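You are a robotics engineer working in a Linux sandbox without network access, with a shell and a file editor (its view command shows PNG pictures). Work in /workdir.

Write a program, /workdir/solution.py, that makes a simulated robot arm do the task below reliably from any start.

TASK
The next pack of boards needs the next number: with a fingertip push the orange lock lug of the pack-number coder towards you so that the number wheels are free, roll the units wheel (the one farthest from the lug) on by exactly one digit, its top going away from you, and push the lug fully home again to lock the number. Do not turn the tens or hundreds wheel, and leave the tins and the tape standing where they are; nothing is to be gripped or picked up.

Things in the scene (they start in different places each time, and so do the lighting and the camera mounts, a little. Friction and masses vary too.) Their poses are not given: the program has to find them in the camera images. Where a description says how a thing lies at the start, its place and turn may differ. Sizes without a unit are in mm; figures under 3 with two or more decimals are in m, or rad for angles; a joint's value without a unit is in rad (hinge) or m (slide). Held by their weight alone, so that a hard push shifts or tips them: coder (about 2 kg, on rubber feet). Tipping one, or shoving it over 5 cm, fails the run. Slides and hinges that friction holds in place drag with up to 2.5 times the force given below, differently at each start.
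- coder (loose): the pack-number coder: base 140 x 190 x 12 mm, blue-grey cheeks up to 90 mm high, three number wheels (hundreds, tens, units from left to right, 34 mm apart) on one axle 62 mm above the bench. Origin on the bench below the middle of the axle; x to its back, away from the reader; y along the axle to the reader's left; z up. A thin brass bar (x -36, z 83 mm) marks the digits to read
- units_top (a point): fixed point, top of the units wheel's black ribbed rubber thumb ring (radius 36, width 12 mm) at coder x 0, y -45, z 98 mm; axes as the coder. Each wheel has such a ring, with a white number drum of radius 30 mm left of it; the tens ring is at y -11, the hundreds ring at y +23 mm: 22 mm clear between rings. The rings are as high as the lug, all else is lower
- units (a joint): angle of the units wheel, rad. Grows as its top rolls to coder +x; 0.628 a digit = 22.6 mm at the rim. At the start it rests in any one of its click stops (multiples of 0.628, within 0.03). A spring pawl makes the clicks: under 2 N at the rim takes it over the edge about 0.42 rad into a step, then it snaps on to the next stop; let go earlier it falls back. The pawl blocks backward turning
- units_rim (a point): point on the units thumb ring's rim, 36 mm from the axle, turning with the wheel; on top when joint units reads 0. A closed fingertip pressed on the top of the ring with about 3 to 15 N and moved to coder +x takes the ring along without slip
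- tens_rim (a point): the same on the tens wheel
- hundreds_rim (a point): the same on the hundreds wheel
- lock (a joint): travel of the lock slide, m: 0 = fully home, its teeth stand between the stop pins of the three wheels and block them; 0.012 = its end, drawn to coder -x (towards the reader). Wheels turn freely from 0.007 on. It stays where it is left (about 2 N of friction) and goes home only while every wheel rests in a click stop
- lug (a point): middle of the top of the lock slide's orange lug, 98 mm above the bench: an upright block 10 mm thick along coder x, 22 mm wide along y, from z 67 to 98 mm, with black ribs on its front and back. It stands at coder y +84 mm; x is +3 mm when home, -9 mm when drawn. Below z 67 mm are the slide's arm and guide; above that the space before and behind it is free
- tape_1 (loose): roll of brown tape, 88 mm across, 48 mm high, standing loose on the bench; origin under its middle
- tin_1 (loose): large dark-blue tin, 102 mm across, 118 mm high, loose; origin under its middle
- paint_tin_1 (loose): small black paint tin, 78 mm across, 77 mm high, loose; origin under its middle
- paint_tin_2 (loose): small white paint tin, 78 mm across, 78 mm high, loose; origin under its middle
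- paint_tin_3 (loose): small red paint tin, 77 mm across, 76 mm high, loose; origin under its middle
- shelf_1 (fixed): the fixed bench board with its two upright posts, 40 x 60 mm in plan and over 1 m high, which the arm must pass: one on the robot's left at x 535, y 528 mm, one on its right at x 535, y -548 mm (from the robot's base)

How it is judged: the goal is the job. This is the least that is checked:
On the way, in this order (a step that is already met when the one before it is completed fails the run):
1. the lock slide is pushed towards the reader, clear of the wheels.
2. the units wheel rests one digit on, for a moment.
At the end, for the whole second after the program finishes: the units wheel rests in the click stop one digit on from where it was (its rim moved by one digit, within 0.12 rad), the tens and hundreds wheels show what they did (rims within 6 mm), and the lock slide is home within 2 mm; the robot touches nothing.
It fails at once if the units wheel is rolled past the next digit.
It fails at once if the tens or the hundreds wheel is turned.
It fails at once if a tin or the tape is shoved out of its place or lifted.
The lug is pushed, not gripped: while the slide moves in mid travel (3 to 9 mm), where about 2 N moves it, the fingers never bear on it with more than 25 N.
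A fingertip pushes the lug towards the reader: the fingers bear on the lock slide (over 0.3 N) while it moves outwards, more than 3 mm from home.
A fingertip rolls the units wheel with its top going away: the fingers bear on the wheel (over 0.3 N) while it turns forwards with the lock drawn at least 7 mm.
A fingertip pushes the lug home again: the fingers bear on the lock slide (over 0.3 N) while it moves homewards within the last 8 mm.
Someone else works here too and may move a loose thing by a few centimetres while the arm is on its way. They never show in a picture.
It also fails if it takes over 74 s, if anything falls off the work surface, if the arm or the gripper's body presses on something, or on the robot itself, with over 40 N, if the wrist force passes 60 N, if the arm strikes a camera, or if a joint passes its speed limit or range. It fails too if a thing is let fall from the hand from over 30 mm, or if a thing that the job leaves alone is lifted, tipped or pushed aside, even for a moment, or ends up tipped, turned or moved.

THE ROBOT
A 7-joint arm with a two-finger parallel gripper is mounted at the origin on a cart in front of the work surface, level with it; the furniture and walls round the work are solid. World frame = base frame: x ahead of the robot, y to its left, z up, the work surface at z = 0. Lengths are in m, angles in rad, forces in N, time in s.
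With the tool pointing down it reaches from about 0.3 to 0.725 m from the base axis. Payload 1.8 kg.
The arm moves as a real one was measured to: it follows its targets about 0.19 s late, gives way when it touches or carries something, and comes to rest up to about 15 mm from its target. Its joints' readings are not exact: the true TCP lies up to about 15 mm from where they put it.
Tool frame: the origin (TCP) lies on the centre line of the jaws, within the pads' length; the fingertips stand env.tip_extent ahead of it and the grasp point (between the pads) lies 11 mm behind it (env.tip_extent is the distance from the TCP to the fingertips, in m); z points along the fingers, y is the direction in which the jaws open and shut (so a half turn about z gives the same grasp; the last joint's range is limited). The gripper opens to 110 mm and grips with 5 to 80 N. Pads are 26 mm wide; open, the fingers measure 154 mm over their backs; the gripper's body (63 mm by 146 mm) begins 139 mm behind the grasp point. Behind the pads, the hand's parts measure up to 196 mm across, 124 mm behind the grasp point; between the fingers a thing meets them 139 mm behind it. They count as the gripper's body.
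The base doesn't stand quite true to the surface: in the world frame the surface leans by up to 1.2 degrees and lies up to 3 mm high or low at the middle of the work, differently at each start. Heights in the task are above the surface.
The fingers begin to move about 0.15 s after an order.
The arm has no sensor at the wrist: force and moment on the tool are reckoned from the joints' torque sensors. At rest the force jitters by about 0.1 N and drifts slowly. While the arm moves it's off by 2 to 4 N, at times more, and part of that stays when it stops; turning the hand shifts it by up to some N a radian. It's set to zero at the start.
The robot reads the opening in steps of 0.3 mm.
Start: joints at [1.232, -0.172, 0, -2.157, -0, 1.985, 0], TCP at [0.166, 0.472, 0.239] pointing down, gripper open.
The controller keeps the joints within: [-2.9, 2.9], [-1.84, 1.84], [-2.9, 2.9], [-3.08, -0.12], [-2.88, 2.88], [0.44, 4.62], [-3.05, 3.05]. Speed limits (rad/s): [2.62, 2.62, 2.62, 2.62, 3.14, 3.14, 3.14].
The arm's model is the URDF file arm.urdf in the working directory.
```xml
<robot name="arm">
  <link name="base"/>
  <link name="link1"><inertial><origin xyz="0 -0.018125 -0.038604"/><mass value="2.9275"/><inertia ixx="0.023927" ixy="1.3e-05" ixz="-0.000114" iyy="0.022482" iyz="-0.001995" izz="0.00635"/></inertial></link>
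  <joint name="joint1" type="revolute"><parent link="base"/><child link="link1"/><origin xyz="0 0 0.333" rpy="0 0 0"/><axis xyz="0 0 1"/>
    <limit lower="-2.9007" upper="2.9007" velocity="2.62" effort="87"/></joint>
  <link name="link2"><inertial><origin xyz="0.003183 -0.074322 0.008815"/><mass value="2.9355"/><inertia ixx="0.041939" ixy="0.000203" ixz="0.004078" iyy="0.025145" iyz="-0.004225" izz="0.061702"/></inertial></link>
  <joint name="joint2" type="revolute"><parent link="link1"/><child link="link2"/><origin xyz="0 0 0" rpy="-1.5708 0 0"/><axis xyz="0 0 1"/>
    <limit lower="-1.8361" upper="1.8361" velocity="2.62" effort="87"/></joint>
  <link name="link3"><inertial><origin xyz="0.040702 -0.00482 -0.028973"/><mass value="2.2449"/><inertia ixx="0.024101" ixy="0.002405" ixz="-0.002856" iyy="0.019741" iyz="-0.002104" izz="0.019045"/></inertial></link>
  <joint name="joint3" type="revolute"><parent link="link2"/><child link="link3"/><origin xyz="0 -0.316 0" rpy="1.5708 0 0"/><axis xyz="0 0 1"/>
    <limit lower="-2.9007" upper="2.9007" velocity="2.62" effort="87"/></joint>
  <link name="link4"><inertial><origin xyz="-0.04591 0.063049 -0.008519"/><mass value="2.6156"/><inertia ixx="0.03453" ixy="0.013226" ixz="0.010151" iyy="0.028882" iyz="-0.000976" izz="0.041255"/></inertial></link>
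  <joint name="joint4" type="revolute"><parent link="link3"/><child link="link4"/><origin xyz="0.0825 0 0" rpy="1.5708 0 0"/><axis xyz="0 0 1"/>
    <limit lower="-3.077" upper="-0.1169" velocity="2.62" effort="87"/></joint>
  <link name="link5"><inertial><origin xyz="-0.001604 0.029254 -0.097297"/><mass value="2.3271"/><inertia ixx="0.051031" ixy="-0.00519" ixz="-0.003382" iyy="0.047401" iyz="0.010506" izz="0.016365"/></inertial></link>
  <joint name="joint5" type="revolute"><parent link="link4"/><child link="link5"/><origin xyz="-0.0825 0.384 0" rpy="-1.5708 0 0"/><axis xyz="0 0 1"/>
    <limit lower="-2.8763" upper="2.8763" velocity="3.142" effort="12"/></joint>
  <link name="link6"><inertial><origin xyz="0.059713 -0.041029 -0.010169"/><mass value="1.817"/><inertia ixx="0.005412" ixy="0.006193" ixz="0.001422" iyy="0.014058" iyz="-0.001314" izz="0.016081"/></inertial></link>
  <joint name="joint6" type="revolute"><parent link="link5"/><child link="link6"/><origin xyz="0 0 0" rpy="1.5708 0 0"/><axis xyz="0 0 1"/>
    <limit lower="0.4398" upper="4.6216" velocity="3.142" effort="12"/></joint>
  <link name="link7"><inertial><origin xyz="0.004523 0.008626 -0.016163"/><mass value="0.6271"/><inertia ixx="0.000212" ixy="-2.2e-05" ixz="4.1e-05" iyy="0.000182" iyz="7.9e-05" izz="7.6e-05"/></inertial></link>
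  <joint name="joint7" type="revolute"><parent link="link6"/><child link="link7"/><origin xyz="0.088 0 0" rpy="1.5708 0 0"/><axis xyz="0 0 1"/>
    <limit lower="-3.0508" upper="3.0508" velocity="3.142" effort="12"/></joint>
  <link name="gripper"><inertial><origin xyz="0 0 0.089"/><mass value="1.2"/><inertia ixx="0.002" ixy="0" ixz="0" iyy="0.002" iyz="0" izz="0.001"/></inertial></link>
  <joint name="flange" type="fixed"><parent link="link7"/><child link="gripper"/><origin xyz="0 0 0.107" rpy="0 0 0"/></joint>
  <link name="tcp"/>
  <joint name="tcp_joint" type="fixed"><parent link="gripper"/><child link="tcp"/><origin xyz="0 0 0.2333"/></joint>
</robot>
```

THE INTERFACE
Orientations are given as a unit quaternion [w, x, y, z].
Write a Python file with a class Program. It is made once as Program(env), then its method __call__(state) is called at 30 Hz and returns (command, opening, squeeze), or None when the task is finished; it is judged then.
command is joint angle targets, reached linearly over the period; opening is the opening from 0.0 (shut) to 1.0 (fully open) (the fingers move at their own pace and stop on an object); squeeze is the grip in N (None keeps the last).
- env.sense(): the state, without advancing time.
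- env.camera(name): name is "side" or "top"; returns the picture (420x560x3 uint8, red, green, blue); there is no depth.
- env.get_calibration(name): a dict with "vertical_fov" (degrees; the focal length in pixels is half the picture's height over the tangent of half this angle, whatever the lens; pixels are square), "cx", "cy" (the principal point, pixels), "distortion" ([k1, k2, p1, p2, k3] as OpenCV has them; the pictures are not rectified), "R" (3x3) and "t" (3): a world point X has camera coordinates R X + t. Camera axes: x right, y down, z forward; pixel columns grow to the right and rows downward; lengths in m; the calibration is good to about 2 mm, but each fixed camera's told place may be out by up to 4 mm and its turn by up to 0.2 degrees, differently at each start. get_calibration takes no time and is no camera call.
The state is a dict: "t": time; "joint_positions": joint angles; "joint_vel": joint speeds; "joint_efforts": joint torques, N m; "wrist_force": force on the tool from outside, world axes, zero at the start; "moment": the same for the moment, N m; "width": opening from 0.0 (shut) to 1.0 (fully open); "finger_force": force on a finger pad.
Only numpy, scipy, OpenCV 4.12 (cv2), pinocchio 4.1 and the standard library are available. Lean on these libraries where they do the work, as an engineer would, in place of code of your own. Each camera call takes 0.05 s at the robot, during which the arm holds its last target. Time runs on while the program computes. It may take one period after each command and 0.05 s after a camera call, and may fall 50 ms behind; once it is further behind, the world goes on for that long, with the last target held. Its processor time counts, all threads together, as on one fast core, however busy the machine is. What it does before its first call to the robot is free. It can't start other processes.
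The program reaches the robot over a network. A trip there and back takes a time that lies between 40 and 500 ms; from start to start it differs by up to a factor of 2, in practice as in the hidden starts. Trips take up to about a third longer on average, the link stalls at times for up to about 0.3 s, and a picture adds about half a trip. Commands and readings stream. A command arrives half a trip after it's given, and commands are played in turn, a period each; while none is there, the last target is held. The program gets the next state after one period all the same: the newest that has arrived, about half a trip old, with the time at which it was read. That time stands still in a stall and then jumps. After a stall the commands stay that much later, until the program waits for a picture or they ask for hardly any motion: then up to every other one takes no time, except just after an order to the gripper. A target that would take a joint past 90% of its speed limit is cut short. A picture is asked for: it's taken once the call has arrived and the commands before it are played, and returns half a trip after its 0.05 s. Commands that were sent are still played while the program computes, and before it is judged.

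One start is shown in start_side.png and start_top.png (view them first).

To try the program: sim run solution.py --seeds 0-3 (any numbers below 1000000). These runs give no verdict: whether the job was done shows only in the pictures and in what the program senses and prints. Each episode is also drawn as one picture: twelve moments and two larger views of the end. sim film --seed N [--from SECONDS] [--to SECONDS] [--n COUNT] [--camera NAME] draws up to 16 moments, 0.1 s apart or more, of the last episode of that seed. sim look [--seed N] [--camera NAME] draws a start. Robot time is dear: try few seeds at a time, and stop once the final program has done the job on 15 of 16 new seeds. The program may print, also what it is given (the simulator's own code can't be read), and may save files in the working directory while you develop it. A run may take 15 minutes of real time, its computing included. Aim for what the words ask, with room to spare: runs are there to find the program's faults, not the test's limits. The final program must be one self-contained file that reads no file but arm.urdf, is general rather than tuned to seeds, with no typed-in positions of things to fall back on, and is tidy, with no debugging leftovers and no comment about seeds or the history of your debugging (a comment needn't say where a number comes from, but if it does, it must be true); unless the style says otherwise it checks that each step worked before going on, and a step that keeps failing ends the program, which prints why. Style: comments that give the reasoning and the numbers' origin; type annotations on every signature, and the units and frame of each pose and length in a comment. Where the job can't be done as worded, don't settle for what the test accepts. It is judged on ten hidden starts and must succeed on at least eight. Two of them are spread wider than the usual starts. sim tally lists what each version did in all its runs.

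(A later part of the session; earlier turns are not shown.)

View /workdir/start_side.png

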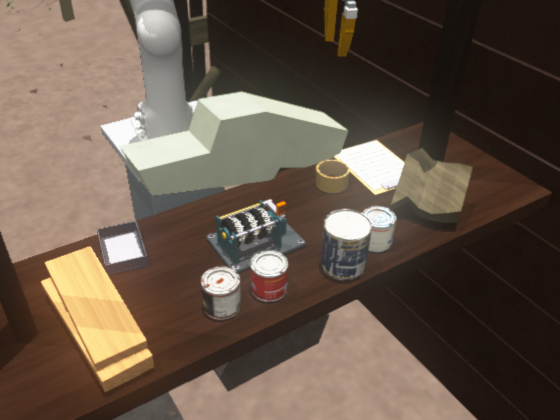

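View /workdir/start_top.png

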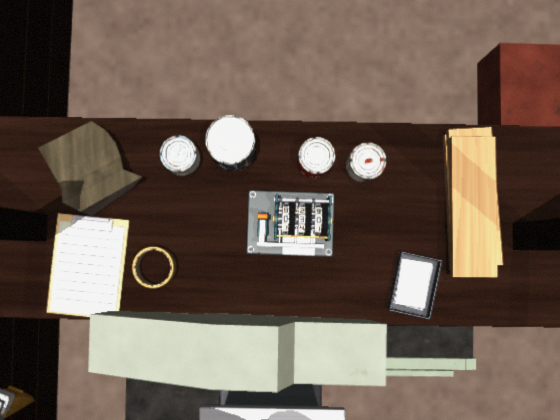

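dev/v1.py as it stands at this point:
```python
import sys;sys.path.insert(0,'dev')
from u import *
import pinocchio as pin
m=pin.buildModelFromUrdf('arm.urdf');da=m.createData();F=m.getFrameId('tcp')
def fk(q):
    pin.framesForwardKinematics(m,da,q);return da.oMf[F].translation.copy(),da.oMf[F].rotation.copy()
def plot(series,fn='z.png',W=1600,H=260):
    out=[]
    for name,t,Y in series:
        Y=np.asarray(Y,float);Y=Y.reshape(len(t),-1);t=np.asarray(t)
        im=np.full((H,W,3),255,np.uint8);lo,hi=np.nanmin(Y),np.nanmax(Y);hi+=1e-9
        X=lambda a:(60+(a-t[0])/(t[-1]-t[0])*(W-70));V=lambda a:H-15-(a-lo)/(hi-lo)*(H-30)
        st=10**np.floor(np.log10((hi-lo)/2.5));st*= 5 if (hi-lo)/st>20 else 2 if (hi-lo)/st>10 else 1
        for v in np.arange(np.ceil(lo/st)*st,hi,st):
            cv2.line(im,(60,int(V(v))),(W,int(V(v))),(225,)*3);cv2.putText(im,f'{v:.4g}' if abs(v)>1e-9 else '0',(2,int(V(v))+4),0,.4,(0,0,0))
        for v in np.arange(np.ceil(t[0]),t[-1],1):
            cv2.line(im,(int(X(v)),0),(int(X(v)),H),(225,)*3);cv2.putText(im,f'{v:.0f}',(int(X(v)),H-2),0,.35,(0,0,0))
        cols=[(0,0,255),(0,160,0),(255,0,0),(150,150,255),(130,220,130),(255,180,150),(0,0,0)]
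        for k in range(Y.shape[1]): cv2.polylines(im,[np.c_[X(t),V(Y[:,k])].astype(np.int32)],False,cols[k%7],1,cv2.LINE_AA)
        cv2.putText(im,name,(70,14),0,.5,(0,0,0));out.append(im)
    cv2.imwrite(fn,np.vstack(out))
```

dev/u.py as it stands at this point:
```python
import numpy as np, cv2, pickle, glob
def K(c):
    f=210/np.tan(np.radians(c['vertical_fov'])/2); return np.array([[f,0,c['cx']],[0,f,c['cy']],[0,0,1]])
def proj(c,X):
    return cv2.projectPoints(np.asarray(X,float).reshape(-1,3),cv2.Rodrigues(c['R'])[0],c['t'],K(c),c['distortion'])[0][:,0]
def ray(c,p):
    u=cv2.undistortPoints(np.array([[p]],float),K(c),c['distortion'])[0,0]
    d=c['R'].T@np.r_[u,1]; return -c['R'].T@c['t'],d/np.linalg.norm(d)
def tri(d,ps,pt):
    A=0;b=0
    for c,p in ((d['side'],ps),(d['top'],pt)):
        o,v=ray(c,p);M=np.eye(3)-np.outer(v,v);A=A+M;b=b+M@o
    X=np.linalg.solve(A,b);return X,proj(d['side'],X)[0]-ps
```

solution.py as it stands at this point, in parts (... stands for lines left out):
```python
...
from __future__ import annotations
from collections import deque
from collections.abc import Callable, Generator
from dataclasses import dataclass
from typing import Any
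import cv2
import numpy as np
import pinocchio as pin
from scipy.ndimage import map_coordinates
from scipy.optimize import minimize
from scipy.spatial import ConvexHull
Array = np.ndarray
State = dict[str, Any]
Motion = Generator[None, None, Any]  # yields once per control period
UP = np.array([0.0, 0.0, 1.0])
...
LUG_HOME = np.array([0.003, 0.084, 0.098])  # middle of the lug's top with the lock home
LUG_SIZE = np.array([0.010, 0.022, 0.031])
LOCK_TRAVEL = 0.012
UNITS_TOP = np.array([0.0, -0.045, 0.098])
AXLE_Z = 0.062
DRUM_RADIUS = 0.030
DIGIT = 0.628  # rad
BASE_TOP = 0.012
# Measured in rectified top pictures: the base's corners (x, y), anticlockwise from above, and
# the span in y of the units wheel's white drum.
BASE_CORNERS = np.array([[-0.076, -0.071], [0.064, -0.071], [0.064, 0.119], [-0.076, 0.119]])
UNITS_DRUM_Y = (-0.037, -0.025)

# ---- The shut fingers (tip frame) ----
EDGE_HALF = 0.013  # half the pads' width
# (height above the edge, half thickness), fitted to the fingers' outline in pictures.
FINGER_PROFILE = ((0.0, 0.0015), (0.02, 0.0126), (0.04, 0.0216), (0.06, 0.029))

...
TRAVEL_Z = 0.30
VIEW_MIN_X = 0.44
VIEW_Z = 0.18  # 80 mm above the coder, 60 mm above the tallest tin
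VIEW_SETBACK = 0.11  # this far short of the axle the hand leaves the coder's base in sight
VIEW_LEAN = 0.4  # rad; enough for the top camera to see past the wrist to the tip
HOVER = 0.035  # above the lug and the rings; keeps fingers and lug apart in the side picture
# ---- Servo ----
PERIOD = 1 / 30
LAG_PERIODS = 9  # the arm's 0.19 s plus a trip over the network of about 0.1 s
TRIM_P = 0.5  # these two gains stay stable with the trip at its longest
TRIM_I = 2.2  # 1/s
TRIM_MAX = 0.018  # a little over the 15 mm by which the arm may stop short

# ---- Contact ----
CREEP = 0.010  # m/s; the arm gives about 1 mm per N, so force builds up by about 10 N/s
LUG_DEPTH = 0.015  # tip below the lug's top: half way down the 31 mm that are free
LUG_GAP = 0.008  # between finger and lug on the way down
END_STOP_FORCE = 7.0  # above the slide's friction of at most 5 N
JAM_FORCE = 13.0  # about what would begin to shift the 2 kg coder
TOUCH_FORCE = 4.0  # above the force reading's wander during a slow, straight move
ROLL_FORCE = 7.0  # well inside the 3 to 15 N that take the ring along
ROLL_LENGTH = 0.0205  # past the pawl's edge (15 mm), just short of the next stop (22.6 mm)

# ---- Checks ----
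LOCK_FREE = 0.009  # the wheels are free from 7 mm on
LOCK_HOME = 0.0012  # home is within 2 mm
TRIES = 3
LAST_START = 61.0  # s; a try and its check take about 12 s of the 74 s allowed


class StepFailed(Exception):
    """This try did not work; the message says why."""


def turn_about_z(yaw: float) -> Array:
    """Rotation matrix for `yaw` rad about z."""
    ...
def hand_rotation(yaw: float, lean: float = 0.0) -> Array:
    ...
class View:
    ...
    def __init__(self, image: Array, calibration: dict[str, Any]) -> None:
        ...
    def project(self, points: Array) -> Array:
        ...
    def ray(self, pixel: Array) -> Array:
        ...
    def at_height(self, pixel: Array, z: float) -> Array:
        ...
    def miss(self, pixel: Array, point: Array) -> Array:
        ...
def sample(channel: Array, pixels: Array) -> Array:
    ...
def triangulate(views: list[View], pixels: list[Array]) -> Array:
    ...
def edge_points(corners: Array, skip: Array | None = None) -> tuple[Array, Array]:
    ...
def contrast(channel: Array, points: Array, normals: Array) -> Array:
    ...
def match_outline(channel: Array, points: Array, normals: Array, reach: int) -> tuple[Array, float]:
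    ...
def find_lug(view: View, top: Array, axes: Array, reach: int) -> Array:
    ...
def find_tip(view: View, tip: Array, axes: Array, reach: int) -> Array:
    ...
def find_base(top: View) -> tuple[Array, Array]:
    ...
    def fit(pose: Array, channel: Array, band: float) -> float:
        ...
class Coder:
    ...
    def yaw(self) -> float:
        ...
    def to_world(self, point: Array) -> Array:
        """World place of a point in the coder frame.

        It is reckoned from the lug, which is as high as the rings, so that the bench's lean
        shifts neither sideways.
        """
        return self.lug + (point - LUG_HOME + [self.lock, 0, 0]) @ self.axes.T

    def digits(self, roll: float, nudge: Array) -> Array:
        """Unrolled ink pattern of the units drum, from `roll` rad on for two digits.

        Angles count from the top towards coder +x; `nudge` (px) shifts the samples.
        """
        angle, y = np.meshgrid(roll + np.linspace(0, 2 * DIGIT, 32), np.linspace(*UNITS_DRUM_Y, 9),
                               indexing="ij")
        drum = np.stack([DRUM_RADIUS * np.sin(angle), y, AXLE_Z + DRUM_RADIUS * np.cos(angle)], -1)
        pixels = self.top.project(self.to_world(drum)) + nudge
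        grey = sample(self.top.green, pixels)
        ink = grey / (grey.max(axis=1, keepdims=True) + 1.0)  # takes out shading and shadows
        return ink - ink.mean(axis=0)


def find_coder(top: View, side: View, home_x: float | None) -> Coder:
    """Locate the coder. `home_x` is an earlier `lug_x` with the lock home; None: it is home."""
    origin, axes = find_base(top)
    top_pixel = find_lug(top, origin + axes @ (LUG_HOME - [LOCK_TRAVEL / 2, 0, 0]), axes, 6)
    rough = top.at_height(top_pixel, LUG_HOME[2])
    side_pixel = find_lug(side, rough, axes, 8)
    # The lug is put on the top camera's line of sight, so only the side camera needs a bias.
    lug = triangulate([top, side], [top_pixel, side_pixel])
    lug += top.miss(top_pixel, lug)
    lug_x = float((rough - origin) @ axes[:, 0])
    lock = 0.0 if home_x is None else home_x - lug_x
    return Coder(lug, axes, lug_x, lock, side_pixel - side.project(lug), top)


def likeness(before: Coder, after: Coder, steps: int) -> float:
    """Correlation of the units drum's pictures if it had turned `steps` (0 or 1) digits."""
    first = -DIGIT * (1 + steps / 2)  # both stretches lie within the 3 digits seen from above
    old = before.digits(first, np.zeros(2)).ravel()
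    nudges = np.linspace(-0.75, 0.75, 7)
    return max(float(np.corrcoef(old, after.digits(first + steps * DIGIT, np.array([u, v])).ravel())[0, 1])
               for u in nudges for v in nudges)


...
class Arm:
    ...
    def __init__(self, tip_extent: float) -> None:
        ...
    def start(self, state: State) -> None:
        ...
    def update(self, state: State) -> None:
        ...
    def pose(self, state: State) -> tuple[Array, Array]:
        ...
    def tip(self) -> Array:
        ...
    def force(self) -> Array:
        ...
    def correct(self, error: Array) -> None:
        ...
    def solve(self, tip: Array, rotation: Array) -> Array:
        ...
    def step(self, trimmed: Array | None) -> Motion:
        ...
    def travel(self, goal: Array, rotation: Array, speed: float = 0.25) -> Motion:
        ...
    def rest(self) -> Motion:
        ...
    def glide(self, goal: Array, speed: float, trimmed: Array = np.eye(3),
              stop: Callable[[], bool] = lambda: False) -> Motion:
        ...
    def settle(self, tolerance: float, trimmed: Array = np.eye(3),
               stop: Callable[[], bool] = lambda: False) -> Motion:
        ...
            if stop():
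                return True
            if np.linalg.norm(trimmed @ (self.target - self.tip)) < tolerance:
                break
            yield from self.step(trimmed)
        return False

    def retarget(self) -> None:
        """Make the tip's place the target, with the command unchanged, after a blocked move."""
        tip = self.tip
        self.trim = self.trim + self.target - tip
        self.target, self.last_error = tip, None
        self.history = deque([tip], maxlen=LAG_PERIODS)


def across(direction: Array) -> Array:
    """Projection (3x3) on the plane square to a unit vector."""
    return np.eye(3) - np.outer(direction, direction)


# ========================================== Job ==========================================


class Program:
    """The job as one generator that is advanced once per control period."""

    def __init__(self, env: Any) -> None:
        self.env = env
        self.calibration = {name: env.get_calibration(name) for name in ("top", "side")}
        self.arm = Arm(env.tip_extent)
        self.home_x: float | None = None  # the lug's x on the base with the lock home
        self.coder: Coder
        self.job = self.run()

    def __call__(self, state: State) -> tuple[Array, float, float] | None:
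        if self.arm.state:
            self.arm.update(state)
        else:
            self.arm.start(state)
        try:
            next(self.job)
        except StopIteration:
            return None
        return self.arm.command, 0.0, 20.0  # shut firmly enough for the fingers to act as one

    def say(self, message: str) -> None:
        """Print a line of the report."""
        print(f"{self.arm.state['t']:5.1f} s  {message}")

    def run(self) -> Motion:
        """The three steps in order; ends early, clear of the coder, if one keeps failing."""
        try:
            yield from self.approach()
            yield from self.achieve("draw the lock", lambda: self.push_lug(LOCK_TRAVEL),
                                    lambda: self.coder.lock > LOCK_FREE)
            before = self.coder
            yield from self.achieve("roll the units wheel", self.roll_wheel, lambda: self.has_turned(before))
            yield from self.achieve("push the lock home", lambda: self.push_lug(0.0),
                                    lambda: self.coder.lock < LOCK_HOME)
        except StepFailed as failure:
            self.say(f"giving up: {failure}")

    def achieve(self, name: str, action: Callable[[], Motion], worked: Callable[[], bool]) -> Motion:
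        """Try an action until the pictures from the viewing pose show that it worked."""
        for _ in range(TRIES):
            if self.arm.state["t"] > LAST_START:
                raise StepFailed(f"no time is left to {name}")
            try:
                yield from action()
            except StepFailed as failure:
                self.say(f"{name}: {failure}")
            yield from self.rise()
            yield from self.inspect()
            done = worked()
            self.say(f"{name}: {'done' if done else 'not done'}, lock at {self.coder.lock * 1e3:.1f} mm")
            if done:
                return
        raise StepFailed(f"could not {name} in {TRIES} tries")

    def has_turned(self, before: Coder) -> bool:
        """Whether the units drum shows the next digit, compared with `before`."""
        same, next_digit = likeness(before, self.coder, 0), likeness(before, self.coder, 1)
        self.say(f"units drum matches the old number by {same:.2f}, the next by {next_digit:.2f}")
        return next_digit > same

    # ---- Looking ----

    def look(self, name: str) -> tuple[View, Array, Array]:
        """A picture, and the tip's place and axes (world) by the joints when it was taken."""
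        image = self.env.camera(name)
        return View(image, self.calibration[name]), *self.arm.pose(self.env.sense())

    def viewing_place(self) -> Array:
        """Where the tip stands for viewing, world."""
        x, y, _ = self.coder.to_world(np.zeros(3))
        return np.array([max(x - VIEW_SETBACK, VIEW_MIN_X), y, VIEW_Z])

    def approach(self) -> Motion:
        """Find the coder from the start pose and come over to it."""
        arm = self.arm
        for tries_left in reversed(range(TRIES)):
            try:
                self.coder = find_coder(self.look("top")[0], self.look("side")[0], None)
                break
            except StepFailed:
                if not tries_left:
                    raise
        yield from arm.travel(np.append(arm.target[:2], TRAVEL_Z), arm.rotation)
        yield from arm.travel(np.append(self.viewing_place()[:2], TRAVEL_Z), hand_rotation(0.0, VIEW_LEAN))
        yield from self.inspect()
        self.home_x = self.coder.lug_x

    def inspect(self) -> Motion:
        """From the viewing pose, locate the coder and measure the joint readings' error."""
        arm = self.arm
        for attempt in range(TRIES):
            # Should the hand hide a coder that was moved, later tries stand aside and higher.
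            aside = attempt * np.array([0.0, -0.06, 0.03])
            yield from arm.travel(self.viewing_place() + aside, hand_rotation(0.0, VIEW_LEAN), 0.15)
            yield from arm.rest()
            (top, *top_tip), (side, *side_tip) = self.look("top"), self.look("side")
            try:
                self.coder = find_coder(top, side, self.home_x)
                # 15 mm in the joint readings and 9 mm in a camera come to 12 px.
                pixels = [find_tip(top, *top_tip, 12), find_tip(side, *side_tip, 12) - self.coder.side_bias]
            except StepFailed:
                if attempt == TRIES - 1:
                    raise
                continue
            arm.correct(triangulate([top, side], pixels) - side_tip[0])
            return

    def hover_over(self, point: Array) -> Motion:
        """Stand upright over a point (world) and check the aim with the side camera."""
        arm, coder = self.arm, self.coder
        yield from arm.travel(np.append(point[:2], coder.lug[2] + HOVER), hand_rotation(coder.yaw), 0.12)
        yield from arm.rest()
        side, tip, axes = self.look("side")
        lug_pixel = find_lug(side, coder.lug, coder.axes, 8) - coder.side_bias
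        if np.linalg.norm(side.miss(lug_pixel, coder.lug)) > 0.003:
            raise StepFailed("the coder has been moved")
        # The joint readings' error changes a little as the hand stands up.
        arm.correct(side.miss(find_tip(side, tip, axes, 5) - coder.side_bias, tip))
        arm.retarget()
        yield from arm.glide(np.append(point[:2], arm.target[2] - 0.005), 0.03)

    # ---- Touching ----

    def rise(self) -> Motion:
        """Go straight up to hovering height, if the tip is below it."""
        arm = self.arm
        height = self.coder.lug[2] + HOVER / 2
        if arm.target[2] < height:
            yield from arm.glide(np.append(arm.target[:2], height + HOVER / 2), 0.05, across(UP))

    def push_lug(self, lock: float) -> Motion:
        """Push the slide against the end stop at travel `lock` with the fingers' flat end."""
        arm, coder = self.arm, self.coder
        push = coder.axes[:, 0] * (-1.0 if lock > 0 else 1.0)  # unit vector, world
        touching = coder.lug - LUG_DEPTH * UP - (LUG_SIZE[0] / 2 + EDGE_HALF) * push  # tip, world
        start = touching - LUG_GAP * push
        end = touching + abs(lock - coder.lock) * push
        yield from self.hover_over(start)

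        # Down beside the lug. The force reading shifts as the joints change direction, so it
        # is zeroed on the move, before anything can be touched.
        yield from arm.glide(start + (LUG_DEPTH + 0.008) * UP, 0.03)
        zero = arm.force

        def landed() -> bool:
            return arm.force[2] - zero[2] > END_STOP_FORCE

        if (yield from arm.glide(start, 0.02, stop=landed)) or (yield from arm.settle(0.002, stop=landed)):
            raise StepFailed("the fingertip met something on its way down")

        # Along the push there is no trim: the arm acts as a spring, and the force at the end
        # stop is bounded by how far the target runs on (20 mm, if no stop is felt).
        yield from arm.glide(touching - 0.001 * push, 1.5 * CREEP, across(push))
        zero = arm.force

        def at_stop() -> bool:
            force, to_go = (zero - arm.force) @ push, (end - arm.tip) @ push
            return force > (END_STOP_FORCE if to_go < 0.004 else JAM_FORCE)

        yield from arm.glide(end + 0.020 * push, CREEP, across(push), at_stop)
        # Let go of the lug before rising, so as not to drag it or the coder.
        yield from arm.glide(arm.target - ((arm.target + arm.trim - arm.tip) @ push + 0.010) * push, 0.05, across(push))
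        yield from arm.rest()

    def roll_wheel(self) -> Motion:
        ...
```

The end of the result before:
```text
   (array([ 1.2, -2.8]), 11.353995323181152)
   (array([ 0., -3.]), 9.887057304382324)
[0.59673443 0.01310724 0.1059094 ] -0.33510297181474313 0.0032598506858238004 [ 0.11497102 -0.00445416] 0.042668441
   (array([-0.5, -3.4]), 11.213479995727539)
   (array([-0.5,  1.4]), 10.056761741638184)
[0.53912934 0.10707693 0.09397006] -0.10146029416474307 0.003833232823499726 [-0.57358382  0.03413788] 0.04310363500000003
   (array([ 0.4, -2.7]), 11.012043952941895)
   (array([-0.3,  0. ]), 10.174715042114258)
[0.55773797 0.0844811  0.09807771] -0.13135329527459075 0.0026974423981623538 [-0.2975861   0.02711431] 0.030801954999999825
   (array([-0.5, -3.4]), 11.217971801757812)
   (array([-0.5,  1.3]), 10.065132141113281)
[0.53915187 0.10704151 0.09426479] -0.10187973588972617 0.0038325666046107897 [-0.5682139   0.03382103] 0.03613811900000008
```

```bash
cd /workdir; cat > dev/go.sh <<'E'
cd /workdir; cat solution.py dev/tail.py > dev/logged.py; sim run dev/logged.py --seeds $1
E
cat > dev/pl.py <<'E'
import sys;sys.path.insert(0,'dev')
from v1 import *
f=sys.argv[1] if len(sys.argv)>1 and sys.argv[1]!='-' else sorted(glob.glob('dev/r_*.pkl'))[-1]
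d=pickle.load(open(f,'rb'));L=d['log']
a,b=(float(sys.argv[2]),float(sys.argv[3])) if len(sys.argv)>2 else (5,99)
c0=[l['cod'] for l in L if l['ph'][1:2] and l['ph'][1].startswith('achieve')][0]
L=[l for l in L if a<l['st']['t']<b];t=[l['st']['t'] for l in L]
C=lambda p:(np.array(p)-c0[0])@c0[1]*1e3+[3,84,98]
T=C([l['tip'] for l in L]);G=C([l['target'] for l in L]);Q=C([l['target']+l['trim'] for l in L])
Y=lambda A:np.clip(np.where(A[:,1]>20,A[:,1]-84,A[:,1]+45),-10,10)
plot([('x tip/target/cmd',t,np.clip(np.c_[T[:,0],G[:,0],Q[:,0]],-45,40)),('y',t,np.c_[Y(T),Y(G),Y(Q)]),('z',t,np.clip(np.c_[T[:,2],G[:,2],Q[:,2]],70,135)),('F',t,np.array([l['st']['wrist_force'] for l in L])@c0[1])],H=300)
E
bash dev/go.sh 1; python3 dev/pl.py
```

View /workdir/z.png

```text
seed 1: ran (48.64 s, 0.31 s of it while the program computed)
  peaks (forces smoothed over 0.04 s; joint_speed as a share of its limit): {'wrist_N': 7.31, 'joint_speed': 0.48}
  printed:
     16.1 s  draw the lock: done, lock at 11.1 mm
     26.3 s  units drum matches the old number by 0.73, the next by 0.52
     26.3 s  roll the units wheel: not done, lock at 11.1 mm
     36.8 s  units drum matches the old number by 0.79, the next by 0.20
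     36.8 s  roll the units wheel: not done, lock at 11.1 mm
     46.9 s  units drum matches the old number by 0.77, the next by 0.07
     46.9 s  roll the units wheel: not done, lock at 11.1 mm
     46.9 s  giving up: could not roll the units wheel in 3 tries
    /workdir/dev/r_1799214477_1337.pkl
seed 1 drawn, picture: /workdir/pics/film_5_1.png
1 run
```

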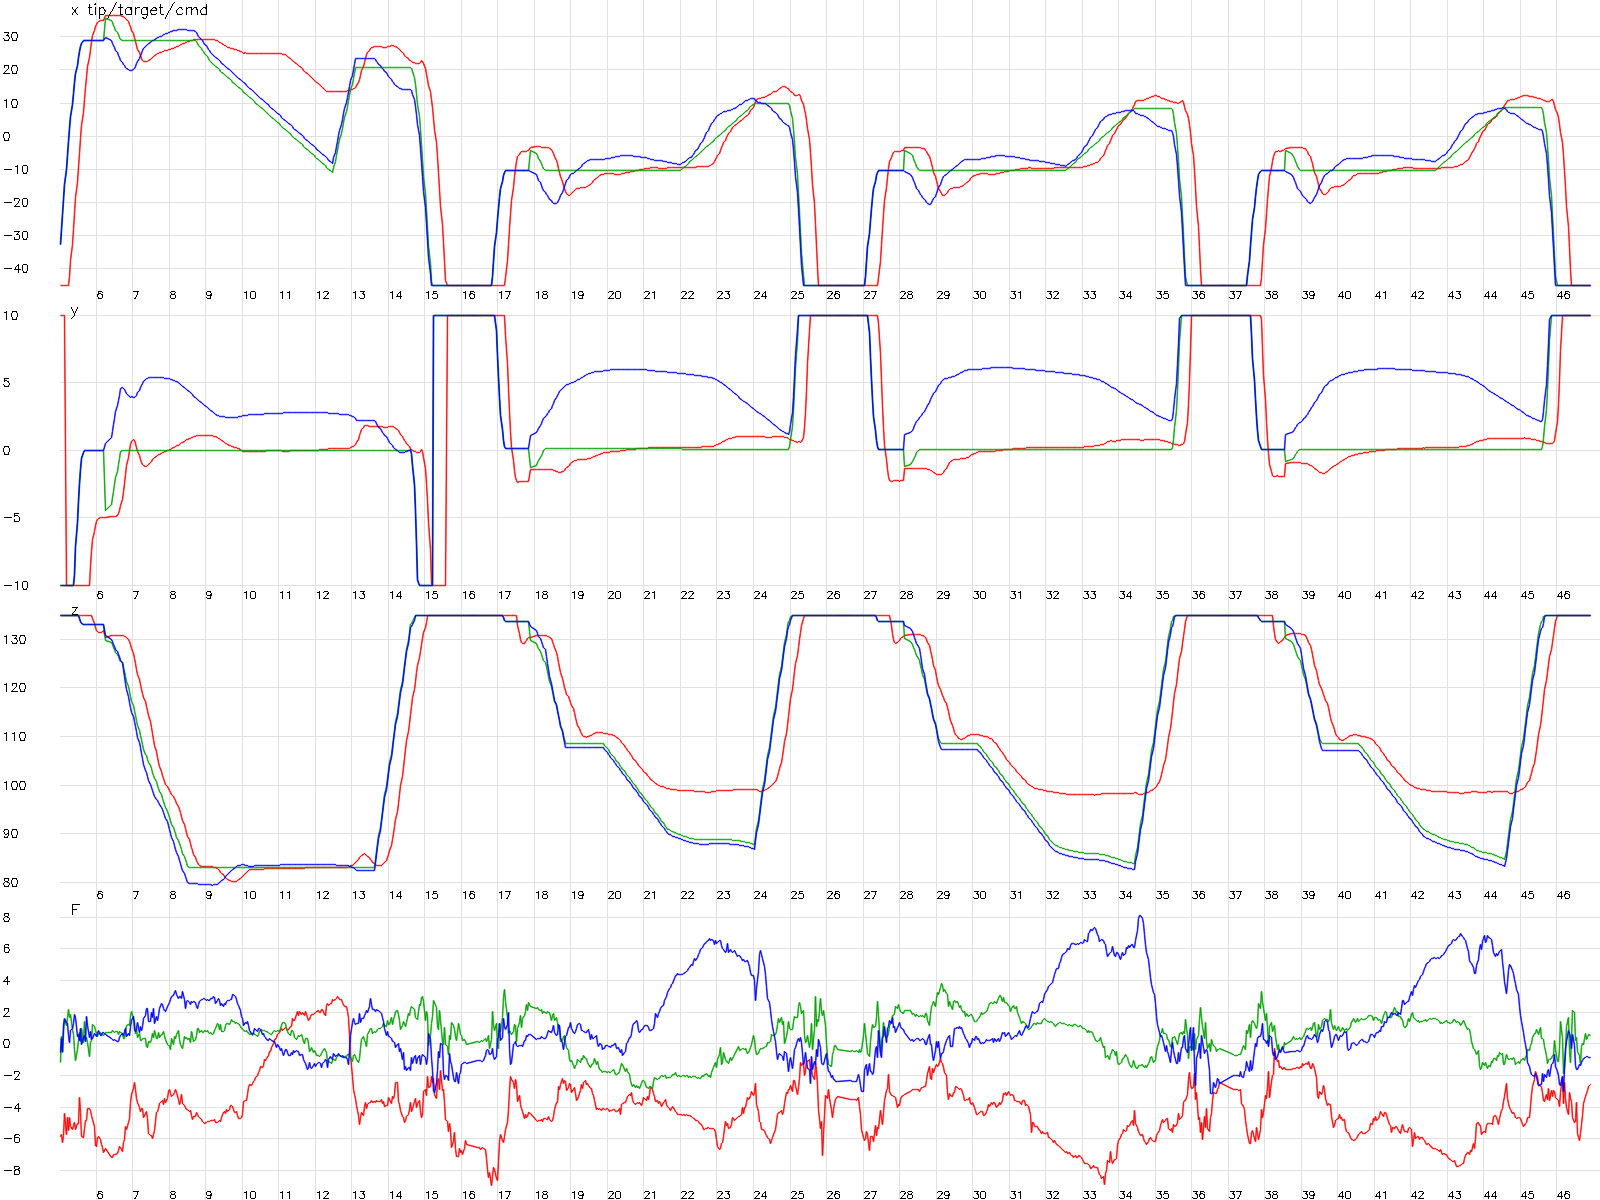

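```bash
cd /workdir; cat > dev/dg.py <<'E'
import sys;sys.path.insert(0,'dev');sys.path.insert(0,'.')
from u import *
import solution as S
def coders(f):
    d=pickle.load(open(f,'rb'));P=d['pics'];out=[];hx=None
    for i in range(2,len(P)-1):
        if P[i][0]=='top':
            side=S.View(P[i+1][1],d['cal']['side'])
            try: c=S.find_coder(S.View(P[i][1],d['cal']['top']),side,hx)
            except S.StepFailed as e: print(e);continue
            c.sv=side
            if hx is None: hx=c.lug_x
            out.append(c)
    return out
def strip(c,v,b,a0,a1):
    an,y=np.meshgrid(np.linspace(a1,a0,300),np.linspace(-.018,-.044,100),indexing='ij')
    U=v.project(c.to_world(np.stack([.03*np.sin(an),y,.062+.03*np.cos(an)],-1)))+b
    return cv2.remap(v.image[...,::-1].copy(),U.astype(np.float32),None,cv2.INTER_CUBIC)
if __name__=='__main__':
    rows=[]
    for f in sys.argv[1:]:
        C=coders(f);rows.append(np.hstack([strip(c,c.top,0,-1.26,1.26) for c in C]+[strip(c,c.sv,c.side_bias,-.5,2.02) for c in C]))
    w=max(r.shape[1] for r in rows)
    cv2.imwrite('z.png',np.vstack([np.pad(r,((0,6),(0,w-r.shape[1]),(0,0))) for r in rows]))
E
python3 dev/dg.py dev/r_*.pkl;  python3 -c "
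import pickle,glob,cv2,numpy as np
d=pickle.load(open(sorted(glob.glob('dev/r_*.pkl'))[-1],'rb'))
T=[p[1][160:300,190:330,::-1] for p in d['pics'] if p[0]=='top'][1:5];S=[p[1][110:250,220:360,::-1] for p in d['pics'] if p[0]=='side'][1:5]
cv2.imwrite('z2.png',cv2.resize(np.vstack([np.hstack(T),np.hstack(S)]),None,fx=3,fy=3,interpolation=2))"
```

View /workdir/z.png

View /workdir/z2.png

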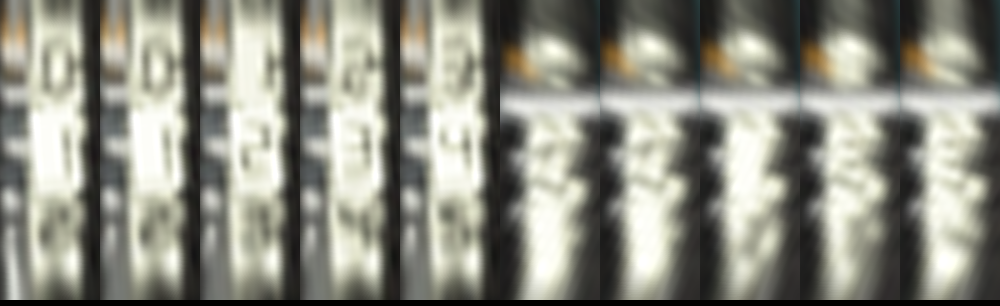

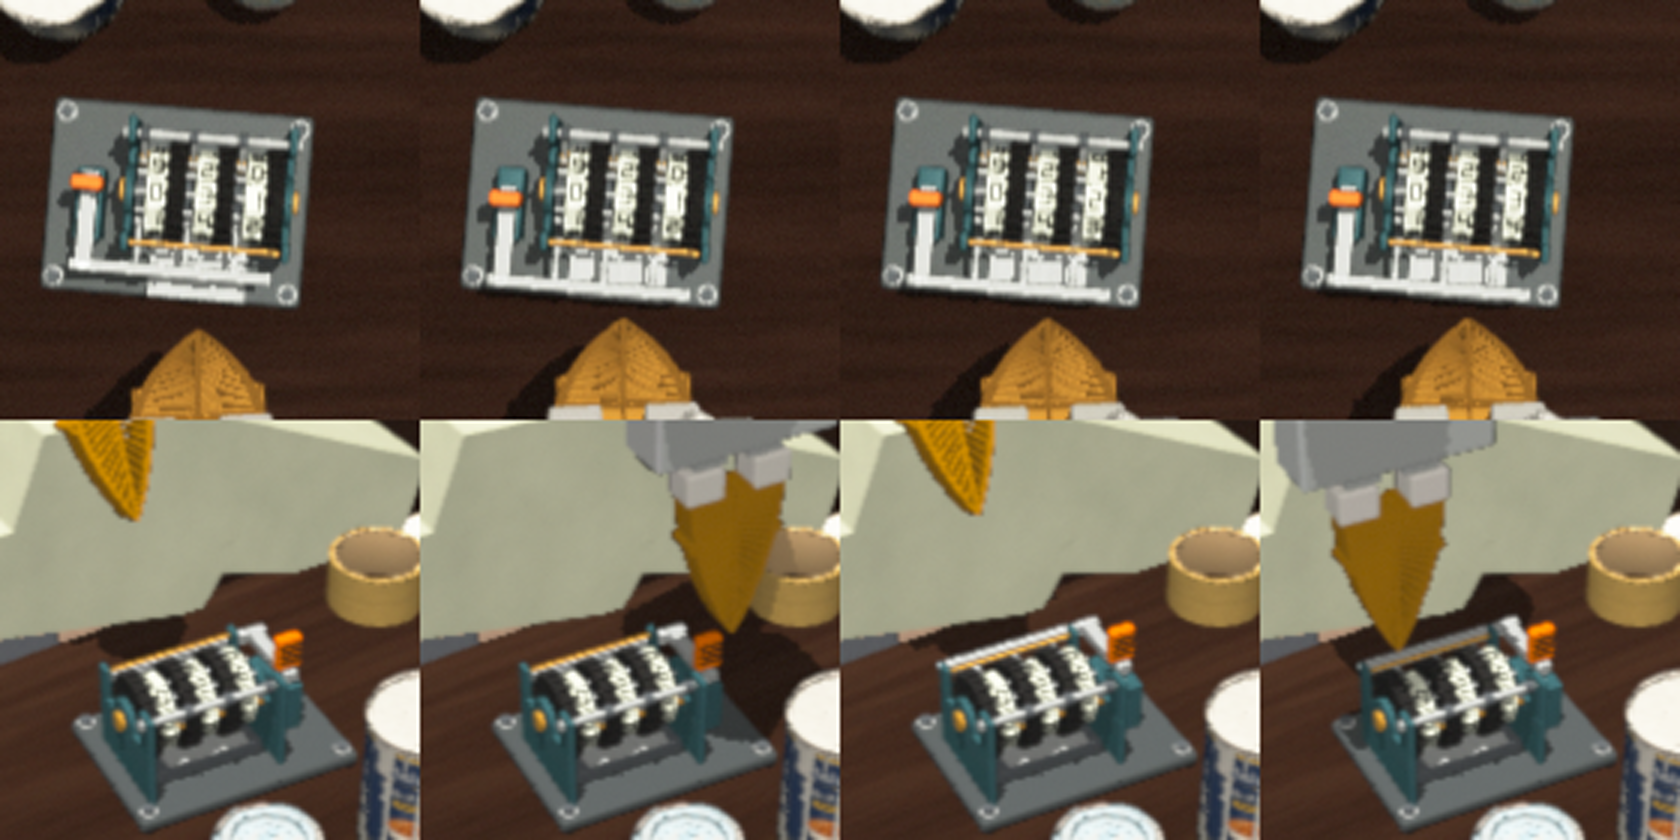

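```bash
cd /workdir; cat > dev/dg2.py <<'E'
import sys;sys.path.insert(0,'dev');sys.path.insert(0,'.')
from dg import *
C=coders(sorted(glob.glob('dev/r_*.pkl'))[0])
for f in sorted(glob.glob('dev/st_*.pkl'))[:1]+sorted(glob.glob('dev/a_*.pkl'))[:1]:
    d=pickle.load(open(f,'rb'));im=d.get('im') or d['pics'][0][1]
    C.append(S.find_coder(S.View(im['top'],d['top']),S.View(im['side'],d['side']),None))
o=[]
for c in [C[0],C[2],C[3],C[4],C[5],C[6]]:
    an,y=np.meshgrid(np.linspace(1.1,-1.1,400),np.linspace(.050,-.044,564),indexing='ij')
    U=c.top.project(c.to_world(np.stack([.03*np.sin(an),y,.062+.03*np.cos(an)],-1)))
    a=cv2.remap(c.top.image[...,::-1].copy(),U.astype(np.float32),None,cv2.INTER_CUBIC)
    for yy in (-31,3,37):
        for k in (-1,0,1): cv2.circle(a,(int((50-yy)*6),int(200-k*.628/2.2*400)),2,(0,0,255),-1)
    o.append(a)
cv2.imwrite('z.png',np.vstack([np.hstack(o[:3]),np.hstack(o[3:])]))
E
python3 dev/dg2.py
```

View /workdir/z.png

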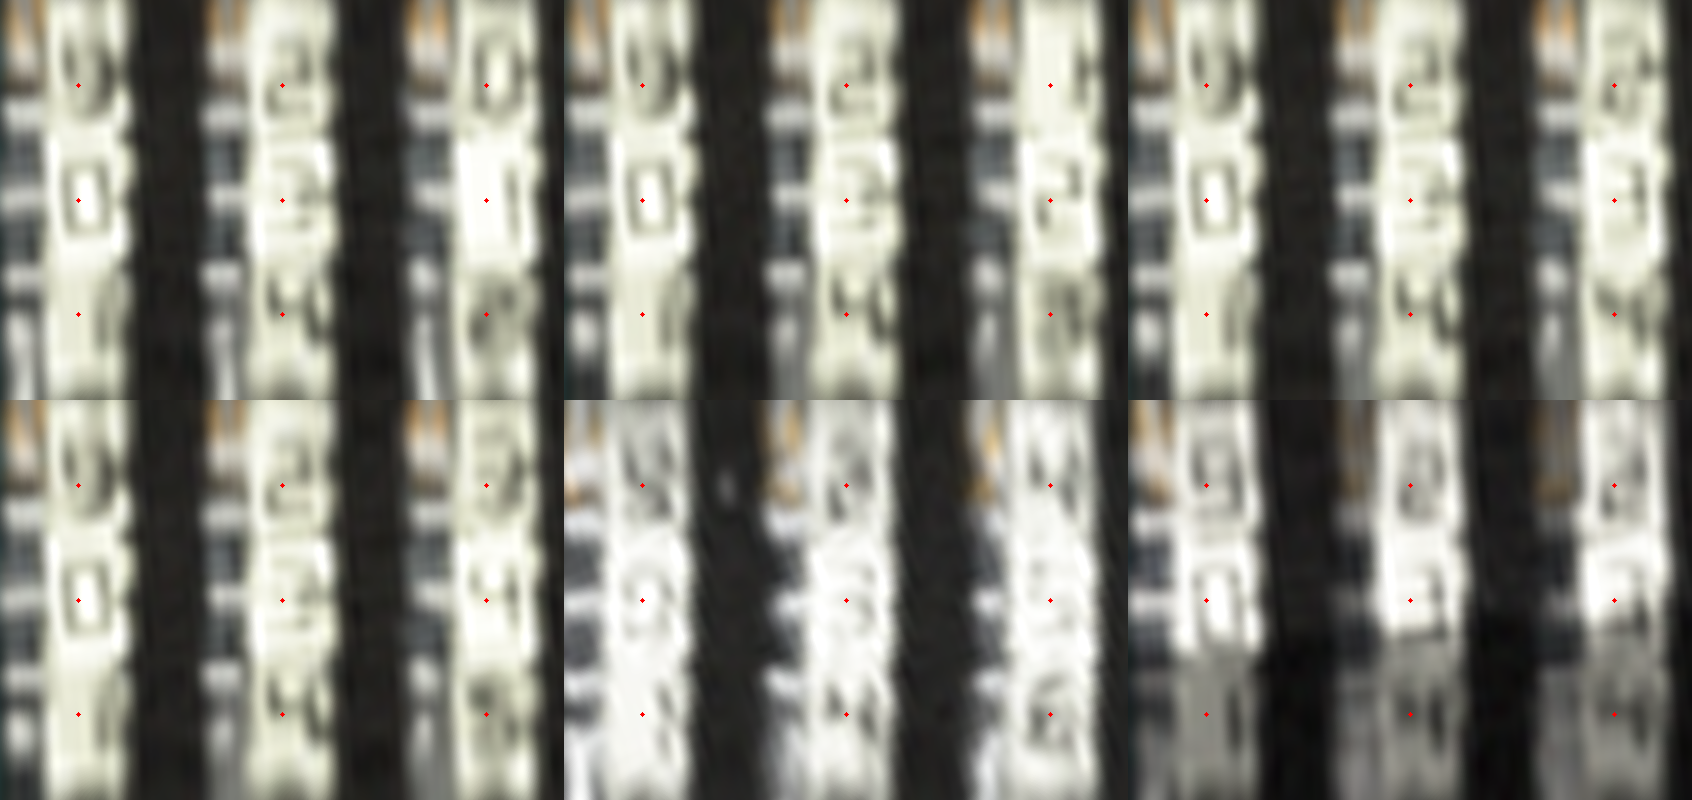

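```bash
cd /workdir; cat > dev/ed1.py <<'E'
import re
s=open('solution.py').read()
def between(a,b,new):
    global s
    i=s.index(a);j=s.index(b,i) if b else len(s);s=s[:i]+new+s[j:]
def rep(a,b):
    global s
    assert a in s,a;s=s.replace(a,b)
between('\n    def digits(','\n\ndef find_coder','')
between('def likeness(','\n\n# =====','''def drum_change(before: Coder, after: Coder) -> float:
    """How much the units drum differs between two top pictures, rms in grey levels."""
    # The three digits that are seen from above; angles count from the top towards coder +x.
    angle, y = np.meshgrid(np.linspace(-1.4, 1.4, 40) * DIGIT, np.linspace(*UNITS_DRUM_Y, 8))
    drum = np.stack([DRUM_RADIUS * np.sin(angle), y, AXLE_Z + DRUM_RADIUS * np.cos(angle)], -1)
    pixels = before.top.project(before.to_world(drum))
    return float(np.std(sample(after.top.green, pixels) - sample(before.top.green, pixels)))
''')
between('    def retarget(','\ndef across','')
rep('UNITS_DRUM_Y = (-0.037, -0.025)','UNITS_DRUM_Y = (-0.037, -0.027)')
between('# ---- Contact','# ---- Checks','''# ---- Contact ----
# The arm was measured to give about 2 mm per N, so at these speeds (m/s) force builds up by
# 4 to 7 N/s, and by about 2 N more before a stop takes effect.
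PUSH_SPEED = 0.014
TOUCH_SPEED = 0.010
ROLL_SPEED = 0.008
LUG_DEPTH = 0.015  # tip below the lug's top: half way down the 31 mm that are free
LUG_GAP = 0.012  # between finger and lug on the way down
RUN_ON = 0.032  # of the target past the end stop; as a spring the arm then pushes with under 15 N
END_STOP_FORCE = 7.0  # above the slide's friction of at most 5 N
JAM_FORCE = 12.0  # about what would begin to shift the 2 kg coder
TOUCH_FORCE = 3.5  # above the force reading's wander during a slow, straight move
ROLL_FORCE = 7.0  # well inside the 3 to 15 N that take the ring along
# Past the pawl's edge (15 mm); the arm's lag adds about 3 mm, and the next stop is at 22.6 mm.
ROLL_LENGTH = 0.0175

''')
rep('''LOCK_HOME = 0.0012  # home is within 2 mm
''','''LOCK_HOME = 0.0012  # home is within 2 mm
DRUM_CHANGED = 5.0
''')
between('            before = self.coder\n','            yield from self.achieve("push','''            yield from self.achieve("roll the units wheel", self.roll_wheel, self.has_turned)
''')
between('    def has_turned','    # ---- Looking','''    def has_turned(self) -> bool:
        """Whether a roll was made and the units drum shows other digits since.

        The stroke is far short of the 38 mm that would click a second digit, so a change is one.
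        """
        if self.before_roll is None:
            return False
        change = drum_change(self.before_roll, self.coder)
        self.say(f"the units drum's picture changed by {change:.1f} grey levels")
        return change > DRUM_CHANGED

''')
rep('''        self.coder: Coder
''','''        self.coder: Coder
        self.before_roll: Coder | None = None  # as seen last before this try's stroke, if it made one
''')
between('        arm.retarget()','    # ---- Touching','''        # Coming down, the joints' friction changes sides; trimming is of use only after that.
        yield from arm.travel(np.append(point[:2], coder.lug[2] + 0.014), arm.rotation, 0.04)
        yield from arm.rest()
        yield from arm.settle(0.0015, across(UP))

''')
between('        # Down beside the lug.',None,'''        # The force reading shifts as the joints change direction, so it is zeroed after each
        # move has begun, before anything can be touched.
        zero = arm.force

        def landed() -> bool:
            return arm.force[2] - zero[2] > END_STOP_FORCE

        if (yield from arm.glide(start, 0.025, stop=landed)) or (yield from arm.settle(0.002, stop=landed)):
            raise StepFailed("the fingertip met something on its way down")

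        # Along the push there is no trim, so the arm acts as a spring.
        yield from arm.glide(touching - 0.001 * push, PUSH_SPEED, across(push))
        zero = arm.force
        to_go: deque[float] = deque(maxlen=8)  # over the last quarter of a second

        def at_stop() -> bool:
            if arm.fresh or not to_go:
                to_go.append((end - arm.tip) @ push)
            stands = to_go[-1] < 0.007 and to_go[0] - to_go[-1] < 0.0005
            return (zero - arm.force) @ push > (END_STOP_FORCE if stands else JAM_FORCE)

        yield from arm.glide(end + RUN_ON * push, PUSH_SPEED, across(push), at_stop)
        # Let go of the lug before rising, so as not to drag it or the coder.
        wound_up = (arm.target + arm.trim - arm.tip) @ push
        yield from arm.glide(arm.target - (wound_up + 0.006) * push, 0.06, across(push))
        yield from arm.rest()

    def roll_wheel(self) -> Motion:
        """Press the edge on top of the units ring and move it one digit to the coder's back."""
        arm, forward = self.arm, self.coder.axes[:, 0]
        self.before_roll = None
        # The edge begins 10 mm short of the middle, so the ring's top stays under it throughout.
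        start = self.coder.to_world(UNITS_TOP) - 0.010 * forward
        yield from self.hover_over(start)
        yield from arm.glide(start + 0.004 * UP, 1.5 * TOUCH_SPEED, across(UP))
        zero = arm.force[2]
        if not (yield from arm.glide(start - 0.025 * UP, TOUCH_SPEED, across(UP),
                                     lambda: arm.force[2] - zero > TOUCH_FORCE)):
            raise StepFailed("the fingertip did not meet the ring")
        if abs(arm.tip[2] - start[2]) > 0.008:
            raise StepFailed("the fingertip met something that is not the ring's top")

        # The stroke is measured by the joints from where the edge landed. Only the sideways
        # place is trimmed, so that the tip moves on evenly and coasts little at the end.
        self.before_roll = self.coder
        landing, sideways = arm.tip, across(UP) @ across(forward)
        lowest = start[2] - 0.030  # bounds the pressure whatever the force reading says
        limit = arm.target + (ROLL_LENGTH + 0.025) * forward
        while (arm.tip - landing) @ forward < ROLL_LENGTH:
            if (limit - arm.target) @ forward < 0:
                raise StepFailed("the wheel does not give way")
            if arm.fresh:
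                # 3 mm/s per N of error settles the pressure in about 0.7 s.
                lift = 0.003 * PERIOD * (arm.force[2] - zero - ROLL_FORCE)
                arm.target = arm.target + ROLL_SPEED * PERIOD * forward + max(lift, lowest - arm.target[2]) * UP
            yield from arm.step(sideways)
''')
between('        height = self.coder.lug[2] + HOVER / 2','\n    def push_lug','''        height = self.coder.lug[2] + HOVER
        if arm.target[2] < height - 0.005:
            yield from arm.glide(np.append(arm.target[:2], height), 0.08, np.zeros((3, 3)))
''')
open('solution.py','w').write(s)
E
python3 dev/ed1.py; bash dev/go.sh 2-3; python3 dev/pl.py
```

View /workdir/z.png

```text
seed 2: ran (41.0 s, 0.09 s of it while the program computed)
  peaks (forces smoothed over 0.04 s; joint_speed as a share of its limit): {'wrist_N': 10.02, 'joint_speed': 0.48}
  printed:
     17.1 s  draw the lock: done, lock at 10.9 mm
     27.2 s  the units drum's picture changed by 16.2 grey levels
     27.2 s  roll the units wheel: done, lock at 10.9 mm
     39.3 s  push the lock home: done, lock at -0.8 mm
    /workdir/dev/r_1799214628_1453.pkl
seed 3: ran (41.26 s, 0.11 s of it while the program computed)
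  peaks (forces smoothed over 0.04 s; joint_speed as a share of its limit): {'wrist_N': 8.47, 'joint_speed': 0.49}
  printed:
     17.4 s  draw the lock: done, lock at 11.3 mm
     27.8 s  the units drum's picture changed by 20.5 grey levels
     27.8 s  roll the units wheel: done, lock at 11.7 mm
     39.5 s  push the lock home: done, lock at -0.7 mm
    /workdir/dev/r_1799214627_1454.pkl
seed 2 drawn, picture: /workdir/pics/film_7_2.png
seed 3 drawn, picture: /workdir/pics/film_7_3.png
2 run
```

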